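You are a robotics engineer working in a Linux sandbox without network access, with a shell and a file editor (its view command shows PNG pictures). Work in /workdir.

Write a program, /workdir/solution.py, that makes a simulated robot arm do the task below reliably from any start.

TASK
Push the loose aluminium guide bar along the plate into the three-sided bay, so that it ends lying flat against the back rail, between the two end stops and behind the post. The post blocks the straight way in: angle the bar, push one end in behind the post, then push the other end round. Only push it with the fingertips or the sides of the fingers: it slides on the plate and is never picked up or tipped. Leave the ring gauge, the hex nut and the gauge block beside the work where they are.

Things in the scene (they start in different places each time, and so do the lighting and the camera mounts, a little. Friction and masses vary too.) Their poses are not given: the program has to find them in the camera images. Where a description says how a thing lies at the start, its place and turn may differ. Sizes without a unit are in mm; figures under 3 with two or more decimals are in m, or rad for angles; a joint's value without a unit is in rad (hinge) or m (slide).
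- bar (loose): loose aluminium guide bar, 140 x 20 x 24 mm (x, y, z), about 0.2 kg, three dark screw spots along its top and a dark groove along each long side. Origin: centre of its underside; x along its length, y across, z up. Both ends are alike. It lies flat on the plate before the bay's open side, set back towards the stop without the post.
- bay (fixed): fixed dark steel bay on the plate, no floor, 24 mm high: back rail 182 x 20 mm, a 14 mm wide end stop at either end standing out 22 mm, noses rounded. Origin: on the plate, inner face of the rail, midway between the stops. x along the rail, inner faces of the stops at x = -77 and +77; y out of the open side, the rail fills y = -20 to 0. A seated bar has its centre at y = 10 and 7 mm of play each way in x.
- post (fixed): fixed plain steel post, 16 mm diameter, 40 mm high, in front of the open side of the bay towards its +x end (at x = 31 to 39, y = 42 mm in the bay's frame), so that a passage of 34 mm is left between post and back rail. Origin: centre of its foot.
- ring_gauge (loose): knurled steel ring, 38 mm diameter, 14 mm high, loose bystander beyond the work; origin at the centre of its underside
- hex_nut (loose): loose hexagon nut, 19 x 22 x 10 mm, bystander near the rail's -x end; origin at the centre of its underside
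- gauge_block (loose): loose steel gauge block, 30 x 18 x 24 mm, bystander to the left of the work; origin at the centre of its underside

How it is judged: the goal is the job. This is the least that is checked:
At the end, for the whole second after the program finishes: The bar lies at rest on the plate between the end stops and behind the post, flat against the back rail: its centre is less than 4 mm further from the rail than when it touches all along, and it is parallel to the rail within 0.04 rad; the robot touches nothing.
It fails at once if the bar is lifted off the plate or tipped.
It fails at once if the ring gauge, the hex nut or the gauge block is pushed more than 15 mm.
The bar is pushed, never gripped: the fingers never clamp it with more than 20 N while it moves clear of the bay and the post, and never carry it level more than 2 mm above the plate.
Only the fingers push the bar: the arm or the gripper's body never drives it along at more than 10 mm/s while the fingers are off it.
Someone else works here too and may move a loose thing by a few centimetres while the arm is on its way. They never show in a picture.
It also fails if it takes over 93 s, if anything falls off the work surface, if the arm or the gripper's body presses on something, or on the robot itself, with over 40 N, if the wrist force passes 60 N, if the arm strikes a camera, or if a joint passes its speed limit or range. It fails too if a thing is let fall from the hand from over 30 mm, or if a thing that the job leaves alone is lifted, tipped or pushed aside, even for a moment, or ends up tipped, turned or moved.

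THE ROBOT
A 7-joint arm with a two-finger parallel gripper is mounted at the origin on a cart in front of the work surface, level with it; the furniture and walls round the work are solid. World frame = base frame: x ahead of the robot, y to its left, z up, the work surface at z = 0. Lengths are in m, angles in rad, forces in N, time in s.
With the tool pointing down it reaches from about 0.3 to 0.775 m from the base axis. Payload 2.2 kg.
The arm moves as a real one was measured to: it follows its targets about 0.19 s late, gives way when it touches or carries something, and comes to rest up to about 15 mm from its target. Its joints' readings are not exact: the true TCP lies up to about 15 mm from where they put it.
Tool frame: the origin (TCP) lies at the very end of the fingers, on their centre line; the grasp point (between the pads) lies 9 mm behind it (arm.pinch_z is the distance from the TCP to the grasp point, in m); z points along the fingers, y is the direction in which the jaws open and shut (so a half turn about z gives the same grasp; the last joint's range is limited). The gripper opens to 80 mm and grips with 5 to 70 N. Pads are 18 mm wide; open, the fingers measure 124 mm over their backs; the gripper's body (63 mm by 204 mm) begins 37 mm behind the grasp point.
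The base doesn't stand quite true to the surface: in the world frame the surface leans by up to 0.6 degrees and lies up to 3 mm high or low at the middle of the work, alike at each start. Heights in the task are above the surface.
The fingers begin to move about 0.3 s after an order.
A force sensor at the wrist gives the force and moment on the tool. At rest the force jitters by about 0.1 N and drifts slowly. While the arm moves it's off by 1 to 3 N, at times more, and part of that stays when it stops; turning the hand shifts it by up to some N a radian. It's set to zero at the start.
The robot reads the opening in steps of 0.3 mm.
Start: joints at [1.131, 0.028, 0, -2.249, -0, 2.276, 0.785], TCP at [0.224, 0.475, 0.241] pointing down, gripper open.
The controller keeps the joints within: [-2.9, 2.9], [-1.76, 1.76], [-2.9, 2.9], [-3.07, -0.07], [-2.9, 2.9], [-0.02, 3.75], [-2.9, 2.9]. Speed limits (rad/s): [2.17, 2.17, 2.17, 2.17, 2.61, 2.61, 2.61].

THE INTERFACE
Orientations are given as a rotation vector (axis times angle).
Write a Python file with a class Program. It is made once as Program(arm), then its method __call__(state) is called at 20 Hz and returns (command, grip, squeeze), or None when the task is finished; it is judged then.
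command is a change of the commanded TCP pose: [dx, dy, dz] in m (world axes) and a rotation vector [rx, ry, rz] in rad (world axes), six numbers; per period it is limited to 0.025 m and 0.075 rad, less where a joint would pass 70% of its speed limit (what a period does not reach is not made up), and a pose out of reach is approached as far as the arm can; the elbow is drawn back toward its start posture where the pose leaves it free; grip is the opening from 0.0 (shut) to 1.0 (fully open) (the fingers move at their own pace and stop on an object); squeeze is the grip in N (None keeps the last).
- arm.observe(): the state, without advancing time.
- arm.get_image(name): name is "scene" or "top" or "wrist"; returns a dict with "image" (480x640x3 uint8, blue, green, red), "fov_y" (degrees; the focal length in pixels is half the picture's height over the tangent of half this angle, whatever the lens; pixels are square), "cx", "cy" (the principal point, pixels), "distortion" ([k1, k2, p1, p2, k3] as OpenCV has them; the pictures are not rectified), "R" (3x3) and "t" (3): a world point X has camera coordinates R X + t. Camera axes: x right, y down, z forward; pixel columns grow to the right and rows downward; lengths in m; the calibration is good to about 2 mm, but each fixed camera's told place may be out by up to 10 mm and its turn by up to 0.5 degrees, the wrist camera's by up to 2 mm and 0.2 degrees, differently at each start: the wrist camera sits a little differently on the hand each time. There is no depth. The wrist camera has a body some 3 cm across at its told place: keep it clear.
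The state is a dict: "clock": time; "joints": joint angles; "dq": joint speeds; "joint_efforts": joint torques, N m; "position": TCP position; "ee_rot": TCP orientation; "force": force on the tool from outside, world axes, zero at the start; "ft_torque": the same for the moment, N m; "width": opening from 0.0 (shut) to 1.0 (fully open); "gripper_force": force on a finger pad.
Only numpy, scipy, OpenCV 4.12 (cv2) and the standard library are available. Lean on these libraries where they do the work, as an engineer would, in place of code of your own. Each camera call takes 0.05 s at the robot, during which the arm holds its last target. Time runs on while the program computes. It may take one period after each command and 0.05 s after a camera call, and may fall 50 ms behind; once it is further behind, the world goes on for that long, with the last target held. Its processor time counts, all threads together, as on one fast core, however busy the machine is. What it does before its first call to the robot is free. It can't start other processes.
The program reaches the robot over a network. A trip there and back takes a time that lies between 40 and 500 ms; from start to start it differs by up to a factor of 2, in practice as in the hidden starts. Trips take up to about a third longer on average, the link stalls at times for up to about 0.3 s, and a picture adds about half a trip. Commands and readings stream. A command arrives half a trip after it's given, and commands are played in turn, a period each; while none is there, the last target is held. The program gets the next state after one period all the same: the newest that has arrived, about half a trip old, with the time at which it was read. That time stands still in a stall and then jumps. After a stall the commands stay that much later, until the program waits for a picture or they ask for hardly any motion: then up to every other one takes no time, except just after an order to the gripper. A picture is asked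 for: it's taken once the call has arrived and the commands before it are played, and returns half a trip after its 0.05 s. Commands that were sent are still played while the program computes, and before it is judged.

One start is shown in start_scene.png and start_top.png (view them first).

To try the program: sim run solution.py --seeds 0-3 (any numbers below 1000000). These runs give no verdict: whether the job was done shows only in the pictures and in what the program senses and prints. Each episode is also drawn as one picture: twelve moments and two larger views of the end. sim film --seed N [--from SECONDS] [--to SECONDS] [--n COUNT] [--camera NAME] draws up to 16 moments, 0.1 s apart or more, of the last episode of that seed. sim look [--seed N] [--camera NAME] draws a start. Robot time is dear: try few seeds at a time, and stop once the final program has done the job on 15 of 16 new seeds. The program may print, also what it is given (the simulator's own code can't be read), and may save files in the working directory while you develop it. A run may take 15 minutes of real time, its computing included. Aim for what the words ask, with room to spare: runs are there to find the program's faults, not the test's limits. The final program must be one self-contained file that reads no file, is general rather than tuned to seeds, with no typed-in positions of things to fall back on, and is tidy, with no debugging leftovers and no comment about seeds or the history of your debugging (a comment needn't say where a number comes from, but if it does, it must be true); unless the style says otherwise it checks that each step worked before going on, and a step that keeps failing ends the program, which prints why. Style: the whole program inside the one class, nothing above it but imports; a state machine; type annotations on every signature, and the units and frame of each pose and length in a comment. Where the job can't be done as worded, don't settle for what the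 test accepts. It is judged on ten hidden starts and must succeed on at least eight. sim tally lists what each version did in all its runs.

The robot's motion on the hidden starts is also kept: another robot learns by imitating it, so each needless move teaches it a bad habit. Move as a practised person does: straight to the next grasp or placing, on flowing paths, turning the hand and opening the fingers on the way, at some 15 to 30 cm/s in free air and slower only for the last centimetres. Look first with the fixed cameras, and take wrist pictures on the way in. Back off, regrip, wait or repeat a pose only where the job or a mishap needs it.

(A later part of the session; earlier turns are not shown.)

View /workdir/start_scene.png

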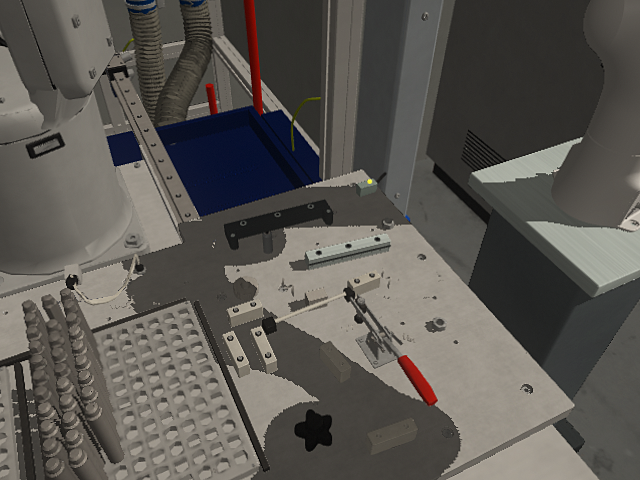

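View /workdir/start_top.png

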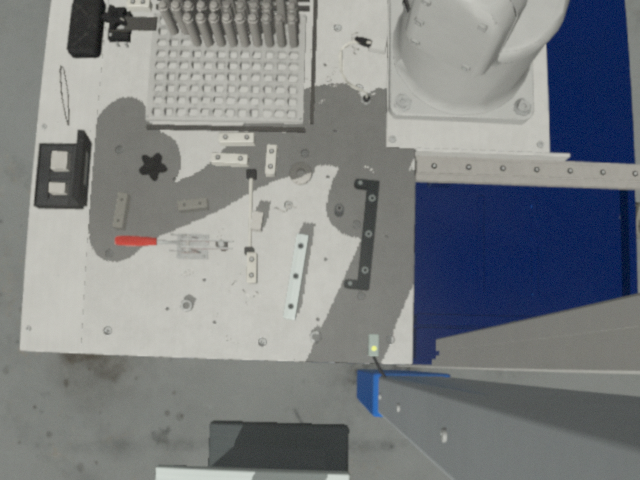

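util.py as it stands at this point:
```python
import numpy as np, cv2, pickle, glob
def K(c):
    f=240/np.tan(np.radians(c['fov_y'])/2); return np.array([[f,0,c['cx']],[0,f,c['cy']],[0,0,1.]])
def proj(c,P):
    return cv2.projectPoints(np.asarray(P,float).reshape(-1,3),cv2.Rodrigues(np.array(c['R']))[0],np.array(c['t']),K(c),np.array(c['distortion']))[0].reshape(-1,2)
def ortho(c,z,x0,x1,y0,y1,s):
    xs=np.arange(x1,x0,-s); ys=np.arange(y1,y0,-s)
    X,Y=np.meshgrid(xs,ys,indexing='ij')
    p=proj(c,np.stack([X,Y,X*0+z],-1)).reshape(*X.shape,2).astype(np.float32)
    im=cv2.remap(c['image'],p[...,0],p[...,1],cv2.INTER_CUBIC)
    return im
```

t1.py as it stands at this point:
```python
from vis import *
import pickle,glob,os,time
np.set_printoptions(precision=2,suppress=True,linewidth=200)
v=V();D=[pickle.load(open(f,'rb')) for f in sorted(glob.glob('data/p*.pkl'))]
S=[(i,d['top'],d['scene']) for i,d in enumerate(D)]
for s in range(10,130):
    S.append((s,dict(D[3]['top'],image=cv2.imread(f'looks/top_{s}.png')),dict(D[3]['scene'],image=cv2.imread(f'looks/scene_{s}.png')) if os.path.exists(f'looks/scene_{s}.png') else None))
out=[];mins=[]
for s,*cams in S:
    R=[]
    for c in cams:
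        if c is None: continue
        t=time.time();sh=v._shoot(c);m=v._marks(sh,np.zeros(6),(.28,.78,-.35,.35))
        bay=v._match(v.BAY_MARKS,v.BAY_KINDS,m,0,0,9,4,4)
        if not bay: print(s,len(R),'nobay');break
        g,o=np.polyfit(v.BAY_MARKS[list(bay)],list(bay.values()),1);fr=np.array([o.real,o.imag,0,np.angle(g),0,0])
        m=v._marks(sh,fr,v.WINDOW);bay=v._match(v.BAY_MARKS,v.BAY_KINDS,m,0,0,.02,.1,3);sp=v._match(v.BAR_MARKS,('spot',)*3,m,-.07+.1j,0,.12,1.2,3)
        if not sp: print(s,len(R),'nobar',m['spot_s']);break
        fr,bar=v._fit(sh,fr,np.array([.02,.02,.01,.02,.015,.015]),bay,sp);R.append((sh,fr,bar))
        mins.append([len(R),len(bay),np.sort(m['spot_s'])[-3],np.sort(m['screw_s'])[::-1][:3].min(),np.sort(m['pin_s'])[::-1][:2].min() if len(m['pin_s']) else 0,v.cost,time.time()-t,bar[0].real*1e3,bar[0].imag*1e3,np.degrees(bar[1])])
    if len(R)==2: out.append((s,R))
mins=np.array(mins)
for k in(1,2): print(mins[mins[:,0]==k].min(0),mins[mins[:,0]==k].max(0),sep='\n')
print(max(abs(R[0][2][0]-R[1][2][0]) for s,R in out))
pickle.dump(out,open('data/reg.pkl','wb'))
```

```bash
cd /workdir; cat > solution.py <<'E'
from collections import deque
from typing import Any, Generator, Iterator, Optional

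import cv2
import numpy as np
from scipy.optimize import least_squares
from scipy.spatial.transform import Rotation


class Program:
    """Pushes the guide bar into the bay with three pushes.

    ANGLE: both open fingers on the bar's outer side aim its front end at the passage.
    INSERT: the shut fingers on its tail slide the front end along the rail, behind the post.
    SEAT: the back of a finger swings the tail round against the rail.
    Every push is planned from a picture and checked with the next one.

    Units are m, rad, s and N. Points of the plate are complex numbers x + iy, in the bay
    frame unless a comment says otherwise; heights are above the plate. The bar frame has x
    towards the bar's front end (the one that goes behind the post) and y away from the rail.
    A "frame" is the bay's pose in the world as one camera is told it: x, y, z, yaw, and the
    tilts about world x and y. The wrist camera's frame takes up the arm's reading errors.
    """

    Pose = tuple[complex, float]                    # centre (m), yaw (rad); bay frame
    Waypoint = tuple[complex, float, float, float]  # TCP point, height (m), yaw (rad), m/s; bay frame
    Window = tuple[float, float, float, float]      # least x, most x, least y, most y (m)
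    Shot = dict[str, Any]                           # a picture with its calibration
    Motion = Generator[np.ndarray, None, Any]       # yields TCP x, y, z (m), yaw (rad); world frame

    # The parts: half sizes, marks and discs (centre, radius), m.
    TOP = 0.024                                     # height of the bar and the bay
    BAR_HALF = 0.070 + 0.010j                       # bar frame
    BAR_MARKS = np.array([-0.05, 0.0, 0.05], complex)   # bar frame
    BAR_KINDS = ("spot",) * 3
    BAY_MARKS = np.array([-60 - 10j, -10j, 60 - 10j, -84 + 12j, 84 + 12j]) * 1e-3
    BAY_KINDS = ("screw",) * 3 + ("pin",) * 2
    STOP_X = 0.077                                  # inner faces of the stops
    NOSE = (-0.084 + 0.015j, 0.007)                 # of the stop without the post
    POST = ((0.031 + 0.042j, 0.008), (0.039 + 0.042j, 0.008))   # the ends of its given range
    BLOCK_HALF = 0.015 + 0.009j                     # gauge block's own frame

    # The hand, m in the tool frame.
    PAD_HALF = 0.009                                # half a finger's width, along tool x
    FINGER = 0.015                                  # a fingertip's thickness, along tool y
    FULL_OPENING = 0.080

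    # The pushes: heights and gaps in m, speeds in m/s.
    PUSH_Z, CLEAR_Z, LOOK_Z, HOVER_Z = 0.009, 0.048, 0.070, 0.165
    GAP = 0.007                                     # between finger and bar on the way down
    FAST, BRISK, SLOW = 0.28, 0.16, 0.07
    TURN_RATE = 1.3                                 # rad/s
    TIP_X = 0.0715                                  # where INSERT leaves the front inner corner
    END_SLANT = 0.22                                # rad between bar and rail after INSERT
    MOST_SKID = 0.6                                 # the tail's sideways travel per forward travel
    PRESS = 0.003                                   # SEAT aims this far past the rail
    FORCE_LIMIT = 15.0                              # N; more than this breaks a move off
    TRIES = 4                                       # of any one state
    TIME_LIMIT = 80.0                               # s

    # The pictures. Marks: radii (m) of their edges, negative if bright inside, and least score.
    MARK_LOOKS = {"screw": ((0.0022, -0.0048), 0.62), "pin": ((-0.003,), 0.82), "spot": ((0.0042,), 0.84)}
    PIXEL = 0.001                                   # m, in the rectified views
    REACH = (0.28, 0.78, -0.35, 0.35)               # world frame
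    WORK = (-0.23, 0.10, -0.03, 0.21)
    # Expected error of a frame (m, rad) before a camera has seen the bay, and between pictures.
    LOOSE = np.array([0.02, 0.02, 0.015, 0.02, 0.015, 0.015])
    TIGHT = np.array([0.001, 0.001, 0.001, 0.004, 0.004, 0.004])

    # The arm: modified Denavit-Hartenberg rows (a m, d m, alpha rad); lag from joint friction, rad.
    LINKS = np.array([[0, 0, 0, 0.0825, -0.0825, 0, 0.088], [0.333, 0, 0.316, 0, 0.384, 0, 0],
                      np.array([0, -1, 1, 1, -1, 1, 1]) * np.pi / 2]).T
    FRICTION = np.array([0.005, 0.011, 0.005, 0.015, 0.012, 0.020, 0.014])
    PERIOD = 0.05                                   # s
    BLEND = np.hanning(9)[1:-1] / 4                 # weights that round the path's corners

    def __init__(self, arm: Any) -> None:
        self.arm = arm
        self.state: dict[str, Any] = {}
        self.routine = self._run()
        self.chore: Iterator[None] = iter(())       # computing spread over the periods of a move
        self.grip = 1.0
        self.frame = np.zeros(6)                    # of the wrist camera
        self.spread = self.LOOSE                    # expected error of that frame
        self.bar: Program.Pose = (0j, 0.0)
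        self.things: list[tuple[complex, float, bool]] = []     # bystanders: disc (m), sure or not
        self.path: deque[np.ndarray] = deque(maxlen=len(self.BLEND))    # latest targets, world
        self.trail: deque[np.ndarray] = deque(maxlen=14)        # where the hand should have been, world
        self.sent: Optional[tuple[np.ndarray, Rotation]] = None  # commanded TCP pose, world
        self.sense = np.zeros(7)                    # direction in which each joint last turned
        self.bias = np.zeros(3)                     # m, world; learnt correction of the target
        self.clock = -1.0                           # s; of the last state used for it

    def __call__(self, state: dict[str, Any]) -> Optional[tuple[np.ndarray, float, float]]:
        self.state = state
        target = next(self.routine, None)
        if target is None:
            return None
        next(self.chore, None)
        return self._servo(target), self.grip, 10.0

    # ------------------------------------------------------------------ state machine

    def _run(self) -> Motion:
        """Runs the states, each of which returns the name of the next."""
        states = {"survey": self._survey, "approach": self._approach, "shift": self._shift,
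                  "angle": self._angle, "insert": self._insert, "seat": self._seat,
                  "recover": self._recover}
        tool_x = Rotation.from_rotvec(self.state["ee_rot"]).apply([1, 0, 0])
        start = np.r_[self.state["position"], np.arctan2(tool_x[1], tool_x[0])]
        self.path.extend([start] * len(self.BLEND))
        self.trail.extend([start] * self.trail.maxlen)
        visits = dict.fromkeys(states, 0)
        name = "survey"
        try:
            while name != "done":
                visits[name] += 1
                if visits[name] > self.TRIES:
                    raise RuntimeError(f"the step '{name}' keeps failing")
                if self.state["clock"] > self.TIME_LIMIT:
                    raise RuntimeError(f"out of time before the step '{name}'")
                name = yield from states[name]()
            print(f"Bar seated: {1e3 * (self.bar[0] - self.BAR_HALF).imag:.1f} mm from the rail, "
                  f"{self.bar[1]:.3f} rad from parallel.")
        except RuntimeError as reason:
            print(f"Stopped, the job is not done: {reason}.")
            yield from self._travel(self._way_up())
        yield from self._hold(len(self.BLEND))

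    def _survey(self) -> Motion:
        """Finds the bay and the bar with the fixed cameras and starts the search for bystanders."""
        top, scene = self._shoot("top"), self._shoot("scene")
        marks = self._marks(top, np.zeros(6), self.REACH)
        bay = self._match(self.BAY_MARKS, self.BAY_KINDS, marks, (0j, 0.0), np.inf, np.inf, 4)
        if bay:
            gain, origin = np.polyfit(self.BAY_MARKS[list(bay)], list(bay.values()), 1)
            rough = np.array([origin.real, origin.imag, 0, np.angle(gain), 0, 0])
            self.frame, bar, _ = self._locate(top, rough, self.LOOSE)
            if bar is not None:
                self.bar = bar
                self.chore = self._find_things(top, scene, self.frame)
                return "approach"
        print("The top camera does not show " + ("the bar." if bay else "the bay."))
        yield from self._hold(5)
        return "survey"

    def _approach(self) -> Motion:
        """Comes in above the bar's outer side, where the wrist camera sees both bar and bay."""
        point = self._at(self.bar, 0.025j)
        yaw = np.clip(self.bar[1], -0.09, 0.3) + np.pi / 2
        yield from self._travel([(point, self.HOVER_Z + 0.035, yaw, self.FAST),
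                                 (point, self.HOVER_Z, yaw, self.BRISK)])
        for _ in self.chore:
            pass
        return self._choose() if self._look(need_bay=True) else "recover"

    def _shift(self) -> Motion:
        """Pushes a bar that lies too far towards the post back along its length."""
        self.grip = 0.0
        front = self.BAR_HALF.real + self.PAD_HALF
        point, yaw = self._at(self.bar, front + self.GAP), self.bar[1]
        goal = self._at(self.bar, front - self._plan_shift())
        yield from self._travel([*self._way_up(), (point, self.CLEAR_Z, yaw, self.BRISK)])
        yield from self._await_fingers()
        if not (yield from self._push([(point, self.PUSH_Z, yaw, self.SLOW), (goal, self.PUSH_Z, yaw, self.SLOW)])):
            return "recover"
        self.bar = (self.bar[0] + goal - self._at(self.bar, front), yaw)
        self.grip = 1.0
        yield from self._travel([(self._at(self.bar, front + self.GAP), self.CLEAR_Z, yaw, self.BRISK)])
        return "approach"

    def _angle(self) -> Motion:
        """Turns the bar with both fingers until it points into the passage."""
        side = 1j * (self.BAR_HALF.imag + self.PAD_HALF)
        self.grip = 1.0
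        yield from self._travel([*self._way_up(), (self._at(self.bar, side + 1j * self.GAP), self.LOOK_Z - 0.015,
                                                   self.bar[1] + np.pi / 2, self.BRISK)])
        if not self._look():
            return "recover"
        plan = self._plan_angle(self.bar)
        if plan is None:
            return self._choose()
        centres, yaws, along, opening = plan
        self.grip = opening / self.FULL_OPENING
        point, yaw = self._at(self.bar, along + side + 1j * self.GAP), self.bar[1] + np.pi / 2
        if abs(point - self._hand()[0]) > 0.005 or self.grip < 1:
            yield from self._travel([(point, self.CLEAR_Z, yaw, self.BRISK)])
        yield from self._await_fingers()
        sweep = [(self._at(pose, along + side), self.PUSH_Z, pose[1] + np.pi / 2, self.SLOW)
                 for pose in zip(centres, yaws)]
        if not (yield from self._push([(point, self.PUSH_Z, yaw, 1.4 * self.SLOW), *sweep])):
            return "recover"
        self.bar = (centres[-1], yaws[-1])
        self.grip = 0.0
        yield from self._travel([(self._at(self.bar, along + side + 0.008j), self.PUSH_Z + 0.008,
                                  sweep[-1][2], 1.4 * self.SLOW)])
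        return "insert"

    def _insert(self) -> Motion:
        """Pushes on the tail until the front end lies behind the post, at the far stop."""
        tail = -self.BAR_HALF.real - self.PAD_HALF
        self.grip = 0.0
        if abs(self._hand()[0] - self._at(self.bar, tail)) > 0.012 or self._hand()[1] > self.TOP:
            behind = self._at(self.bar, tail - self.GAP)
            yield from self._travel([*self._way_up(), (behind, self.CLEAR_Z + 0.005, self.bar[1], self.BRISK),
                                     (behind, self.CLEAR_Z - 0.005, self.bar[1], self.SLOW)])
            if not self._look():
                return "recover"
            if (step := self._choose()) != "insert":
                return step
        centres, yaws, _ = self._insertion(np.array(self.bar[0]), np.array(self.bar[1]))
        contact = tail + 1j * self._tail_offset((centres[-1], yaws[-1]))
        way = [(self._at(pose, contact), self.PUSH_Z, pose[1], self.SLOW) for pose in zip(centres, yaws)]
        if self._hand()[1] > self.TOP:
            point = self._at(self.bar, contact - self.GAP)
            if abs(point - self._hand()[0]) > 0.005:
                yield from self._travel([(point, self._hand()[1], self.bar[1], self.BRISK)])
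            yield from self._await_fingers()
            way.insert(0, (point, self.PUSH_Z, self.bar[1], 1.4 * self.SLOW))
        if not (yield from self._push(way)):
            return "recover"
        self.bar = (centres[-1], yaws[-1])
        yield from self._hold(3)
        return self._choose() if self._look() else "recover"

    def _seat(self) -> Motion:
        """Goes round the tail and pushes the bar's outer side until it lies flat on the rail."""
        self.grip = 0.0
        yaw = self.bar[1]
        contact = -0.025 + 1j * (self.BAR_HALF.imag + self.FINGER)
        beside = self._at(self.bar, contact + 1j * self.GAP)
        if self._hand()[1] < self.TOP:
            back = -self.BAR_HALF.real - self.PAD_HALF - self.GAP
            out = 1j * (contact.imag + self.GAP + 0.002)
            corner = (back + 0.006j, back + out, contact.real - 0.006 + out)
            way = [(self._at(self.bar, p), self.PUSH_Z, yaw, 1.4 * self.SLOW) for p in corner]
        else:
            yield from self._travel([(beside, self.CLEAR_Z, yaw, self.BRISK)])
            yield from self._await_fingers()
            way = [(beside, self.PUSH_Z, yaw, self.SLOW)]
        seated = (complex(self._tip(self.bar).real - self.BAR_HALF.real - 0.001, self.BAR_HALF.imag), 0.0)
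        flat = self._at(seated, contact)
        way += [(self._at(self.bar, contact), self.PUSH_Z, yaw, self.SLOW),
                (flat + 0.004j, self.PUSH_Z, 0.0, self.SLOW),
                (flat - 1j * self.PRESS, self.PUSH_Z, 0.0, self.SLOW / 2)]
        if not (yield from self._push(way)):
            return "recover"
        self.bar = seated
        yield from self._hold(3)
        yield from self._travel([(flat + 0.008j, self.PUSH_Z + 0.004, 0.0, self.SLOW),
                                 (flat + 0.010j, self.LOOK_Z + 0.02, 0.0, self.BRISK)])
        yield from self._hold(len(self.BLEND))
        return self._choose() if self._look(need_bay=True) else "recover"

    def _recover(self) -> Motion:
        """Lifts the hand after a mishap and looks for the bar again with the scene camera."""
        yield from self._travel(self._way_up())
        self.grip = 1.0
        _, bar, bay_seen = self._locate(self._shoot("scene"), self.frame, self.LOOSE)
        if bar is not None and bay_seen:
            self.bar = bar
        self.spread = self.LOOSE
        return "approach"

    def _choose(self) -> str:
        """Names the step that the bar's pose calls for."""
        centre, yaw = self.bar
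        tip = self._tip(self.bar)
        if tip.real > 2 * self.BAR_HALF.real - self.STOP_X + 0.003 and tip.imag < 0.015 and -0.4 < yaw < 0.15:
            return "done" if centre.imag < self.BAR_HALF.imag + 0.0015 and abs(yaw) < 0.018 else "seat"
        if abs(centre.real) < 0.010 and centre.imag < self.BAR_HALF.imag + 0.004 and abs(yaw) < 0.05:
            return "done" if centre.imag < self.BAR_HALF.imag + 0.0015 and abs(yaw) < 0.018 else "seat"
        if np.isfinite(self._insertion_cost(np.array(centre), np.array(yaw), slack=0.002)):
            return "insert"
        if self._plan_angle(self.bar) is not None:
            return "angle"
        if self._plan_shift():
            return "shift"
        blockers = [c for c, _, sure in self.things if sure and abs(c.real) < 0.12 and c.imag < centre.imag]
        raise RuntimeError("a bystander lies in the bay's mouth and no push gets the bar past it untouched"
                           if blockers else "no push leads into the bay from where the bar lies")

    # ------------------------------------------------------------------ planning

    @staticmethod
    def _at(pose: tuple[Any, Any], point: Any) -> Any:
        """Carries a point (m) from the frame of a pose into the bay frame; takes arrays too."""
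        return pose[0] + np.exp(1j * pose[1]) * point

    def _tip(self, pose: tuple[Any, Any]) -> Any:
        """The bar's front corner on the side of the rail (m, bay frame)."""
        return self._at(pose, np.conj(self.BAR_HALF))

    @staticmethod
    def _clearance(centres: np.ndarray, yaws: np.ndarray, half: complex, discs: Any) -> np.ndarray:
        """Least gap (m) between discs and a box that passes through the poses on the last axis."""
        gap = np.ones(centres.shape[:-1])
        unturn = np.exp(-1j * yaws)
        for centre, radius, *_ in discs:
            local = (centre - centres) * unturn
            dx, dy = np.abs(local.real) - half.real, np.abs(local.imag) - half.imag
            signed = np.hypot(np.maximum(dx, 0), np.maximum(dy, 0)) + np.minimum(np.maximum(dx, dy), 0)
            gap = np.minimum(gap, signed.min(axis=-1) - radius)
        return gap

    def _crowding(self, centres: np.ndarray, yaws: np.ndarray, half: complex, slack: float = 0.0) -> np.ndarray:
        """Cost of a box's passing close to bystanders; infinite if it would touch a sure one."""
        near = [t for t in self.things if np.abs(centres - t[0]).min() < abs(half) + t[1] + 0.018]
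        sure = self._clearance(centres, yaws, half, [t for t in near if t[2]])
        maybe = self._clearance(centres, yaws, half, [t for t in near if not t[2]])
        cost = (np.maximum(0.018 - sure, 0) / 0.006) ** 2 + np.clip(0.008 - maybe, 0, 0.012) / 0.006
        return np.where(sure < 0.002 - slack, np.inf, cost)

    def _tail_offset(self, end: tuple[Any, Any]) -> Any:
        """Sideways place (m, bar frame) of the fingers on the tail that keeps them off the nose."""
        nose = ((self.NOSE[0] - end[0]) * np.exp(-1j * end[1])).imag + self.NOSE[1]
        return np.clip(nose + self.FINGER + 0.006, 0.001, 0.011)

    def _insertion(self, centre: np.ndarray, yaw: np.ndarray) -> tuple[np.ndarray, np.ndarray, np.ndarray]:
        """The bar's poses during INSERT, on a new last axis, and how much its tail skids.

        The bar goes straight until its front corner meets the rail, then flattens out as the
        corner slides along it.
        """
        length = 2 * self.BAR_HALF.real
        tip = self._tip((centre, yaw))[..., None]
        slant = np.maximum(-yaw, 0.01)[..., None]
        meet = np.minimum(tip.real + np.maximum(tip.imag, 0) / np.tan(slant), self.TIP_X - 0.001)
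        slide = self.TIP_X - meet
        trailing = np.sin((slant + self.END_SLANT) / 2)
        flatten = np.clip(slant - self.END_SLANT, 0, slide / length * (self.MOST_SKID + trailing))
        x = tip.real + (self.TIP_X - tip.real) * np.linspace(0, 1, 16)
        done = np.clip((x - meet) / slide, 0, 1)
        slants = slant - flatten * done * (1.25 - 0.25 * done)
        tips = x + 1j * np.maximum(tip.imag - (x - tip.real) * np.tan(slant), 0)
        skid = (flatten * length / slide - trailing)[..., 0]
        return tips - np.exp(-1j * slants) * np.conj(self.BAR_HALF), -slants, skid

    def _insertion_cost(self, centre: np.ndarray, yaw: np.ndarray, slack: float = 0.0) -> np.ndarray:
        """Cost of INSERT from these poses; infinite if it lacks room by more than slack (m)."""
        centres, yaws, skid = self._insertion(centre, yaw)
        post = self._clearance(centres, yaws, self.BAR_HALF, self.POST)
        nose = self._clearance(centres, yaws, self.BAR_HALF, [self.NOSE])
        hand_half = complex(self.PAD_HALF + self.GAP / 2, self.FINGER)
        hand = self._at((centres, yaws), -self.BAR_HALF.real - hand_half.real + 0.001j)
        cost = (self._crowding(centres, yaws, self.BAR_HALF, slack) + self._crowding(hand, yaws, hand_half, slack)
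                + np.maximum(0.004 - post, 0) / 0.001 + np.maximum(0.010 - nose, 0) / 0.002
                + (np.maximum(skid - 0.1, 0) / 0.25) ** 2)
        arrives = (self._tip((centres, yaws))[..., -1].imag < 0.008) & (yaw < -0.1) & (yaw > -0.9)
        return np.where(arrives & (np.minimum(post, nose) > 0.001 - 1.5 * slack), cost, np.inf)

    def _plan_angle(self, bar: Pose) -> Optional[tuple[np.ndarray, np.ndarray, float, float]]:
        """The best ANGLE push, or None: the bar's centres (m) and yaws (rad) along it, the
        hand's place along the bar (m, bar frame) and the opening (m).

        Both ends of the bar move away from the fingers, so that it stays against both.
        """
        length = 2 * self.BAR_HALF.real
        yaw, carry, drag = (a.ravel() for a in np.meshgrid(
            -np.radians(np.arange(15, 48, 1.5)), np.arange(0.003, 0.075, 0.008), (-0.2, 0.0, 0.2)))
        turn = yaw - bar[1]
        inward = carry + length * np.abs(turn) / 2
        share = np.linspace(0, 1, 8)
        yaws = bar[1] + turn[:, None] * share
        centres = bar[0] + ((drag - 1j) * inward)[:, None] * share * np.exp(0.5j * (bar[1] + yaws))
        fixed = np.minimum(self._clearance(centres, yaws, self.BAR_HALF, [*self.POST, self.NOSE]),
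                           self._tip((centres[:, -1], yaw)).imag)
        cost = np.maximum(0.012 - fixed, 0) / 0.003 + inward / 0.04 + 2 * np.abs(drag)
        cost[fixed < 0.004] = np.inf
        ok = np.isfinite(cost)
        if ok.any():
            cost[ok] += (self._crowding(centres[ok], yaws[ok], self.BAR_HALF)
                         + self._insertion_cost(centres[ok, -1], yaw[ok]))
        best = np.argsort(cost)[:12]
        centres, yaws, cost = centres[best], yaws[best], cost[best]
        finger_half = complex(self.FINGER / 2, self.PAD_HALF + self.GAP / 2)
        grips = [(along, opening) for opening in (0.080, 0.060, 0.040) for along in (0.0, 0.012, -0.012)]
        costs = []
        for along, opening in grips:
            places = (along + 1j * (self.BAR_HALF.imag + finger_half.imag)
                      + np.array([-0.5, 0.5]) * (opening + self.FINGER))
            fingers = np.hstack([self._at((centres, yaws), place) for place in places])
            room = self._clearance(fingers, np.tile(yaws, 2), finger_half, self.POST)
            costs.append(cost + self._crowding(fingers, np.tile(yaws, 2), finger_half)
                         + np.where(room < 0.006, np.inf, 0) + 25 * (self.FULL_OPENING - opening + abs(along)))
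        grip, push = np.unravel_index(np.argmin(costs), np.shape(costs))
        return (centres[push], yaws[push], *grips[grip]) if np.isfinite(costs[grip][push]) else None

    def _plan_shift(self) -> float:
        """How far (m) to push the bar back to make room for ANGLE; zero if that is no help."""
        hand_half = complex(self.PAD_HALF + self.GAP / 2, self.FINGER)
        yaws = np.full(1, self.bar[1])
        hand = self._at((self.bar[0], yaws), self.BAR_HALF.real + hand_half.real)
        if self._clearance(hand, yaws, hand_half, self.POST) < 0.003 or np.isinf(self._crowding(hand, yaws, hand_half)):
            return 0.0
        for distance in (0.020, 0.040, 0.060):
            if self._plan_angle((self._at(self.bar, -distance + 0.010), self.bar[1])) is not None:
                return distance
        return 0.0

    # ------------------------------------------------------------------ motion

    def _hand(self) -> tuple[complex, float, float]:
        """The latest target of the TCP in the bay frame: point, height (m) and yaw (rad)."""
        x, y, z, yaw = self.path[-1] - self.frame[:4]
        return complex(x, y) * np.exp(-1j * self.frame[3]), z, yaw

    def _way_up(self) -> list[Waypoint]:
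        """The way straight up above the parts, if the hand is down among them."""
        point, height, yaw = self._hand()
        return [(point, self.CLEAR_Z, yaw, self.BRISK)] if height < self.CLEAR_Z - 0.006 else []

    def _hold(self, periods: int) -> Motion:
        for _ in range(periods):
            yield self.path[-1]

    def _await_fingers(self) -> Motion:
        """Waits, if need be, until the fingers are nearly at the opening asked for."""
        for _ in range(40):
            if abs(self.state["width"] - self.grip) < 0.15:
                return
            yield self.path[-1]
        raise RuntimeError("the fingers do not follow their order")

    def _travel(self, way: list[Waypoint]) -> Motion:
        """Moves through the waypoints without stopping; returns False if the hand met resistance."""
        knots, times = [self.path[-1]], [0.0]
        for point, height, yaw, speed in way:
            turned = point * np.exp(1j * self.frame[3])
            knots.append(self.frame[:4] + [turned.real, turned.imag, height, yaw])
            step = knots[-1] - knots[-2]
            times.append(times[-1] + max(np.linalg.norm(step[:3]) / speed, abs(step[3]) / self.TURN_RATE, 1e-6))
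        rest = self.state["force"]
        for now in np.linspace(0, times[-1], int(np.ceil(times[-1] / self.PERIOD)) + 1)[1:]:
            yield np.array([np.interp(now, times, axis) for axis in np.transpose(knots)])
            if np.linalg.norm(self.state["force"]) > max(self.FORCE_LIMIT, np.linalg.norm(rest) + 8):
                return False
        return True

    def _push(self, way: list[Waypoint]) -> Motion:
        """Travels and lets the hand catch up; on resistance, gives way and returns False."""
        if (yield from self._travel(way)):
            yield from self._hold(4)
            return True
        force = self.state["force"]
        print(f"The fingers met {np.linalg.norm(force):.0f} N; backing off.")
        away = np.r_[self.state["position"] + 0.006 * force / np.linalg.norm(force), self.trail[-6][3]]
        for target in np.linspace(self.path[-1], away, 4)[1:]:
            yield target
        yield from self._hold(len(self.BLEND))
        return False

    def _jacobian(self) -> np.ndarray:
        """TCP velocity and turn rate (world) per joint speed, at the joints as read."""
        rot, place, axes, places = np.eye(3), np.zeros(3), [], []
        for (a, d, alpha), angle in zip(self.LINKS, self.state["joints"]):
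            place = place + a * rot[:, 0]
            rot = rot @ Rotation.from_euler("XZ", [alpha, angle]).as_matrix()
            place = place + d * rot[:, 2]
            axes.append(rot[:, 2])
            places.append(place)
        return np.hstack([np.cross(axes, self.state["position"] - np.array(places)), axes]).T

    def _servo(self, target: np.ndarray) -> np.ndarray:
        """The command that follows a target (x, y, z m, yaw rad; world), tool pointing down.

        It rounds corners, leads each joint by its friction lag, and learns away what error is
        left across the path, which does not depend on how late the link is.
        """
        before = self.BLEND @ self.path
        self.path.append(target)
        aim = self.BLEND @ self.path
        jacobian = self._jacobian()
        turns = np.linalg.pinv(jacobian) @ np.insert(aim - before, 3, [0, 0])
        self.sense = np.clip(self.sense + np.clip(turns / 0.003, -0.5, 0.5), -1, 1)
        lead = jacobian @ (self.FRICTION * self.sense)

        self.trail.append(self.trail[-1] + 0.35 * (aim - self.trail[-1]))
        past = np.array(self.trail)[:-2, :3]
        legs = np.diff(past, axis=0)
        misses = past[:-1] - self.state["position"]
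        misses += legs * np.clip(-(misses * legs).sum(1) / ((legs ** 2).sum(1) + 1e-12), 0, 1)[:, None]
        fresh, self.clock = self.state["clock"] > self.clock, self.state["clock"]
        if fresh and np.linalg.norm(legs, axis=1).max() < 1.1 * self.BRISK * self.PERIOD:
            self.bias = np.clip(self.bias + 0.1 * misses[np.linalg.norm(misses, axis=1).argmin()], -0.008, 0.008)

        position = aim[:3] + lead[:3] + self.bias
        rotation = Rotation.from_rotvec(lead[3:]) * Rotation.from_euler("ZX", [aim[3], np.pi])
        last = self.sent or (self.state["position"], Rotation.from_rotvec(self.state["ee_rot"]))
        move, turn = position - last[0], (rotation * last[1].inv()).as_rotvec()
        move *= min(1, 0.024 / (np.linalg.norm(move) + 1e-9))
        turn *= min(1, 0.074 / (np.linalg.norm(turn) + 1e-9))
        self.sent = (last[0] + move, Rotation.from_rotvec(turn) * last[1])
        return np.r_[move, turn]

    # ------------------------------------------------------------------ finding the bay and the bar

    def _look(self, need_bay: bool = False) -> bool:
        """Updates the frame and the bar's pose from a wrist picture; False if it shows too little."""
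        frame, bar, bay_seen = self._locate(self._shoot("wrist"), self.frame, self.spread)
        if bar is None or (need_bay and not bay_seen):
            print("The wrist camera does not show " + ("the bar." if bar is None else "the bay."))
            return False
        self.frame, self.bar, self.spread = frame, bar, self.TIGHT
        return True

    def _shoot(self, camera: str) -> Shot:
        """A picture, with its camera matrix, its log brightness and, for the wrist, the TCP (world)."""
        shot = dict(self.arm.get_image(camera))
        focal = 0.5 * shot["image"].shape[0] / np.tan(np.radians(shot["fov_y"]) / 2)
        shot["K"] = np.array([[focal, 0, shot["cx"]], [0, focal, shot["cy"]], [0, 0, 1.0]])
        shot["log"] = np.log(cv2.cvtColor(shot["image"], cv2.COLOR_BGR2GRAY).astype(np.float32) + 10)
        shot["tcp"] = self.arm.observe()["position"] if camera == "wrist" else None
        return shot

    def _locate(self, shot: Shot, frame: np.ndarray, spread: np.ndarray) -> tuple[np.ndarray, Optional[Pose], bool]:
        """Refines a frame with a picture; also gives the bar's pose and whether the bay showed."""
        marks = self._marks(shot, frame, self.WORK)
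        bay = self._match(self.BAY_MARKS, self.BAY_KINDS, marks, (0j, 0.0), 0.012 + 1.5 * spread[0], 0.07, 2)
        spots = (self._match(self.BAR_MARKS, self.BAR_KINDS, marks, self.bar, np.inf, 1.2, 3)
                 or self._match(self.BAR_MARKS, self.BAR_KINDS, marks, self.bar, 0.022, 0.25, 2))
        if not spots:
            return frame, None, bool(bay)
        seen = self._project(shot, frame, np.array([*bay.values(), *spots.values()]))
        gain, centre = np.polyfit(self.BAR_MARKS[list(spots)], list(spots.values()), 1)
        guess = np.r_[frame, centre.real, centre.imag, np.angle(gain)]

        def misfit(x: np.ndarray) -> np.ndarray:
            points = np.r_[self.BAY_MARKS[list(bay)], self._at((x[6] + 1j * x[7], x[8]), self.BAR_MARKS[list(spots)])]
            return np.r_[(self._project(shot, x[:6], points) - seen) / 0.5, (x - guess) / np.r_[spread, 1, 1, 10]]

        fit = least_squares(misfit, guess, method="lm", ftol=1e-3).x
        return fit[:6], (complex(fit[6], fit[7]), fit[8]), bool(bay)

    @staticmethod
    def _extrinsics(shot: Shot, frame: np.ndarray) -> tuple[np.ndarray, np.ndarray]:
        """Rotation and shift (m) from the bay frame to the camera; a hand's tilt is about the TCP."""
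        tilt = cv2.Rodrigues(np.array([frame[4], frame[5], 0.0]))[0]
        turn = cv2.Rodrigues(np.array([0.0, 0.0, frame[3]]))[0]
        pivot = frame[:3] if shot["tcp"] is None else shot["tcp"]
        return shot["R"] @ tilt @ turn, shot["R"] @ (pivot + tilt @ (frame[:3] - pivot)) + shot["t"]

    def _project(self, shot: Shot, frame: np.ndarray, points: np.ndarray) -> np.ndarray:
        """Pixels (flattened) of points (m) at the height of the bar's top."""
        rot, shift = self._extrinsics(shot, frame)
        xyz = np.c_[points.real, points.imag, np.full(len(points), self.TOP)]
        return cv2.projectPoints(xyz, cv2.Rodrigues(rot)[0], shift, shot["K"], shot["distortion"])[0].ravel()

    def _edges(self, shot: Shot, frame: np.ndarray, height: float, window: Window, faint: float) -> np.ndarray:
        """Edge directions (complex, up to unit size) in a view rectified at a height (m).

        Any edge well above the faint level counts alike, so shadows hardly matter.
        """
        rot, shift = self._extrinsics(shot, frame)
        plane = rot @ np.array([[self.PIXEL, 0, window[0]], [0, self.PIXEL, window[2]], [0, 0, height]])
        plane[:, 2] += shift
        size = (round((window[1] - window[0]) / self.PIXEL), round((window[3] - window[2]) / self.PIXEL))
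        maps = cv2.initUndistortRectifyMap(shot["K"], shot["distortion"], np.linalg.inv(plane), np.eye(3),
                                           size, cv2.CV_32FC1)
        view = cv2.GaussianBlur(cv2.remap(shot["log"], *maps, cv2.INTER_LINEAR), (0, 0), 0.7)
        slope = (cv2.Sobel(view, -1, 1, 0) + 1j * cv2.Sobel(view, -1, 0, 1)) / 8
        return slope / np.sqrt(np.abs(slope) ** 2 + faint ** 2)

    @staticmethod
    def _correlate(field: np.ndarray, kernel: np.ndarray) -> np.ndarray:
        """How well a field of directions agrees with a kernel of directions, at every pixel."""
        return sum(cv2.filter2D(part(field).astype(np.float32), -1, part(kernel).astype(np.float32),
                                borderType=cv2.BORDER_CONSTANT) for part in (np.real, np.imag))

    def _grid(self, radius: float) -> np.ndarray:
        """The points (m) of a square kernel that covers this radius (m)."""
        half = round(radius / self.PIXEL) + 2
        ticks = np.arange(-half, half + 1) * self.PIXEL
        return ticks[None, :] + 1j * ticks[:, None]

    def _circles(self, radii: tuple[float, ...], width: float, order: int) -> np.ndarray:
        """Kernel of concentric edges (m): signed for order 1, of either sign for order 2."""
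        grid = self._grid(max(np.abs(radii)))
        bands = sum(np.sign(r) * np.exp(-0.5 * ((np.abs(grid) - abs(r)) / width) ** 2) / abs(r) for r in radii)
        return bands / np.abs(bands).sum() * np.exp(1j * order * np.angle(grid))

    def _peaks(self, score: np.ndarray, least: float, apart: int, window: Window) -> tuple[np.ndarray, Any]:
        """The local maxima of a score: their places (m, between pixels) and their indices."""
        peak = (score == cv2.dilate(score, np.ones((apart, apart), np.uint8))) & (score > least)
        row, col = np.array(np.nonzero(peak[1:-1, 1:-1])) + 1
        dx, dy = (0.5 * (a - b) / (a + b - 2 * score[row, col] - 1e-6) for a, b in (
            (score[row, col - 1], score[row, col + 1]), (score[row - 1, col], score[row + 1, col])))
        return complex(window[0], window[2]) + self.PIXEL * (col + dx + 1j * (row + dy)), (row, col)

    def _marks(self, shot: Shot, frame: np.ndarray, window: Window) -> dict[str, np.ndarray]:
        """Places (m) of everything that looks like a mark on the bar or the bay, by kind."""
        edges = self._edges(shot, frame, self.TOP, window, 0.03)
        return {kind: self._peaks(self._correlate(edges, self._circles(radii, 0.0006, 1)), least, 7, window)[0]
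                for kind, (radii, least) in self.MARK_LOOKS.items()}

    @staticmethod
    def _match(model: np.ndarray, kinds: tuple[str, ...], marks: dict[str, np.ndarray], near: Pose,
               reach: float, turn: float, least: int) -> dict[int, complex]:
        """Pairs at least so many of a part's marks with those seen, within reach (m) and turn
        (rad) of a pose. The fullest pairing wins, then the nearest."""
        best, best_rank = {}, (least, -np.inf)
        for i, j in zip(*np.triu_indices(len(model), 1)):
            firsts = marks[kinds[i]][:, None]
            gains = (marks[kinds[j]] - firsts) / (model[j] - model[i])
            origins = firsts - gains * model[i]
            fits = ((np.abs(np.abs(gains) - 1) < 0.12) & (np.abs(origins - near[0]) < reach)
                    & (np.abs(np.angle(gains * np.exp(-1j * near[1]))) < turn))
            for gain, origin in zip(gains[fits], origins[fits]):
                misses = [np.abs(marks[kind] - origin - gain * point) for point, kind in zip(model, kinds)]
                found = {k: marks[kinds[k]][miss.argmin()] for k, miss in enumerate(misses) if (miss < 0.0025).any()}
                rank = (len(found), -abs(origin - near[0]))
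                if rank > best_rank:
                    best, best_rank = found, rank
        return best

    # ------------------------------------------------------------------ finding the bystanders

    def _strokes(self, strokes: list[tuple[complex, complex]]) -> np.ndarray:
        """Kernel of straight edges of either sign, each given by its two ends (m)."""
        grid = self._grid(0.022)
        kernel = np.zeros_like(grid)
        for start, end in strokes:
            local = (grid - start) / (end - start)
            weight = np.exp(-0.5 * (local.imag * abs(end - start) / 0.0009) ** 2) * (np.abs(local.real - 0.5) < 0.5)
            kernel -= weight * np.exp(2j * np.angle(end - start))
        return kernel / np.abs(kernel).sum()

    def _agreement(self, pairs: list[tuple[np.ndarray, np.ndarray]]) -> Generator[None, None, np.ndarray]:
        """Geometric mean of the scores of several (field, kernel) pairs, each with a pixel's play."""
        score = np.float32(1)
        for count, (field, kernel) in enumerate(pairs):
            score = score * np.clip(cv2.dilate(self._correlate(field, kernel), None), 0, 1)
            if count % 2:
                yield
        return cv2.GaussianBlur(score ** (1 / len(pairs)), (3, 3), 0.5)

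    def _find_things(self, top: Shot, scene: Shot, top_frame: np.ndarray) -> Iterator[None]:
        """Lists the nuts, rings and blocks on whose outline both fixed cameras agree."""
        bar = self.bar
        yield
        scene_frame = self._locate(scene, top_frame, self.LOOSE)[0]
        yield
        things = []
        for height, radii, radius in ((0.010, (0.0102, 0.005), 0.011), (0.014, (0.019,), 0.019)):
            kernel = self._circles(radii, 0.0009, 2)
            score = yield from self._agreement([(self._edges(shot, frame, height, self.WORK, 0.012) ** 2, kernel)
                                                for shot, frame in ((top, top_frame), (scene, scene_frame))])
            places, index = self._peaks(score, 0.38, 21, self.WORK)
            things += [([place], radius, value > 0.45) for place, value in zip(places, score[index])]

        above = self._edges(top, top_frame, self.TOP, self.WORK, 0.008) ** 2
        upper, middle, lower = (self._edges(scene, scene_frame, height, self.WORK, 0.02) ** 2
                                for height in (self.TOP, self.TOP / 2, 0.0))
        rot, shift = self._extrinsics(scene, scene_frame)
        eye = -rot.T @ shift
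        lean = (complex(eye[0], eye[1]) - bar[0]) / eye[2] * self.TOP / 2    # half an upright edge, as seen
        turns = np.exp(1j * np.linspace(0, np.pi, 12, endpoint=False))
        half = self.BLOCK_HALF
        scores = []
        yield
        for turn in turns:
            corners = turn * np.array([half, -half.conjugate(), -half, half.conjugate()])
            sides = list(zip(corners, np.roll(corners, -1)))
            facing = [(a, b) for a, b in sides if ((b - a) / lean).imag > 0]
            ends = [corner for side in facing for corner in side]
            uprights = [(corner - lean, corner + lean) for corner in ends if ends.count(corner) == 1]
            scores.append((yield from self._agreement([
                (above, self._strokes(sides)), (upper, self._strokes(facing)),
                (middle, self._strokes(uprights)), (lower, self._strokes(facing))])))
        score = np.max(scores, axis=0)
        places, index = self._peaks(score, 0.33, 21, self.WORK)
        for place, value, turn in zip(places, score[index], turns[np.argmax(scores, axis=0)[index]]):
            things.append(([place - turn * half.real / 2, place + turn * half.real / 2],
                           abs(complex(half.real / 2, half.imag)), value > 0.48))

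        # The bar, the post, the bay and their shadows have outlines too.
        known = [(bar, self.BAR_HALF, 0.012), ((np.mean(self.POST, axis=0)[0], 0.0), 0j, 0.032),
                 ((0j, 0.0), 0.091 + 0.022j, 0.008)]
        self.things = [(centre, radius, sure) for centres, radius, sure in things for centre in centres
                       if all(self._clearance(np.array([pose[0]]), np.array([pose[1]]), size, [(np.mean(centres), 0)]) > room
                              for pose, size, room in known)]
E
cat > t4.py <<'E'
import pickle,time,numpy as np,cv2
from solution import Program
from util import proj
out=pickle.load(open('data/reg.pkl','rb'));T=[];TH={}
def box(im,c,y,h,col):
    P=c+np.exp(1j*y)*np.array([h,-h.conjugate(),-h,h.conjugate()]);cv2.polylines(im,[np.c_[(P.real+.23)*1e3,(.21-P.imag)*1e3].round().astype(np.int32)],True,col,1,cv2.LINE_AA)
for s,R in out:
    p=Program(None);(s0,f0,b),(s1,f1,_)=R;s0['tcp']=s1['tcp']=None;p.bar=b
    g=p._find_things(s0,s1,f0 if s<8 else f0);ts=[]
    if s>=8:
        loc=p._locate;p._locate=lambda sh,f,sp:loc(sh,f1,sp)
    while 1:
        t=time.time();e=next(g,1);ts.append(time.time()-t)
        if e:break
    TH[s]=(b,p.things)
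    t=time.time()
    try: st=p._choose()
    except RuntimeError as e: st='STOP'
    t=time.time()-t
    X,Y=np.meshgrid(np.arange(330)*.001-.23,.21-np.arange(240)*.001);Rr,tt=p._extrinsics(s0,f0)
    q=proj(dict(s0,R=Rr,t=tt),np.dstack([X,Y,X*0+.02])).reshape(*X.shape,2).astype(np.float32);im=cv2.remap(s0['image'],q[...,0],q[...,1],1)
    for c,r,sure in p.things: cv2.circle(im,(int((c.real+.23)*1e3),int((.21-c.imag)*1e3)),int(r*1e3),(0,0,255) if sure else (0,200,255),1,cv2.LINE_AA)
    txt=f'{s} {st}'
    if st=='angle':
        C,Yw,al,op=p._plan_angle(b);box(im,C[-1],Yw[-1],p.BAR_HALF,(255,0,0))
        for k in(-.5,.5): box(im,p._at(b,al+k*(op+.015)+.026j),b[1],.0075+.009j,(0,120,0))
        c2,y2,sk=p._insertion(C[-1],Yw[-1])
        for k in(5,10,15): box(im,c2[k],y2[k],p.BAR_HALF,(200,120,0))
        txt+=f' a={-np.degrees(Yw[-1]):.0f} sk={sk:.2f}'
    cv2.putText(im,txt,(3,235),0,.5,(0,255,255),1,cv2.LINE_AA);T.append(im)
print(len(ts),np.round(ts,3),t);pickle.dump(TH,open('data/th.pkl','wb'))
while len(T)%36:T.append(T[0]*0)
for k,n in enumerate('ab'): cv2.imwrite(n+'.png',np.vstack([np.hstack(T[k*36+j:k*36+j+6]) for j in range(0,36-6*k,6)]))
E
rm a.png b.png; OMP_NUM_THREADS=1 python3 t4.py
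```

View /workdir/a.png

View /workdir/b.png

```text
30 [0.    0.029 0.027 0.028 0.011 0.027 0.025 0.028 0.026 0.028 0.026 0.029
 0.026 0.028 0.035 0.032 0.027 0.029 0.026 0.028 0.035 0.038 0.036 0.031
 0.027 0.029 0.026 0.034 0.035 0.016] 0.010514259338378906
```

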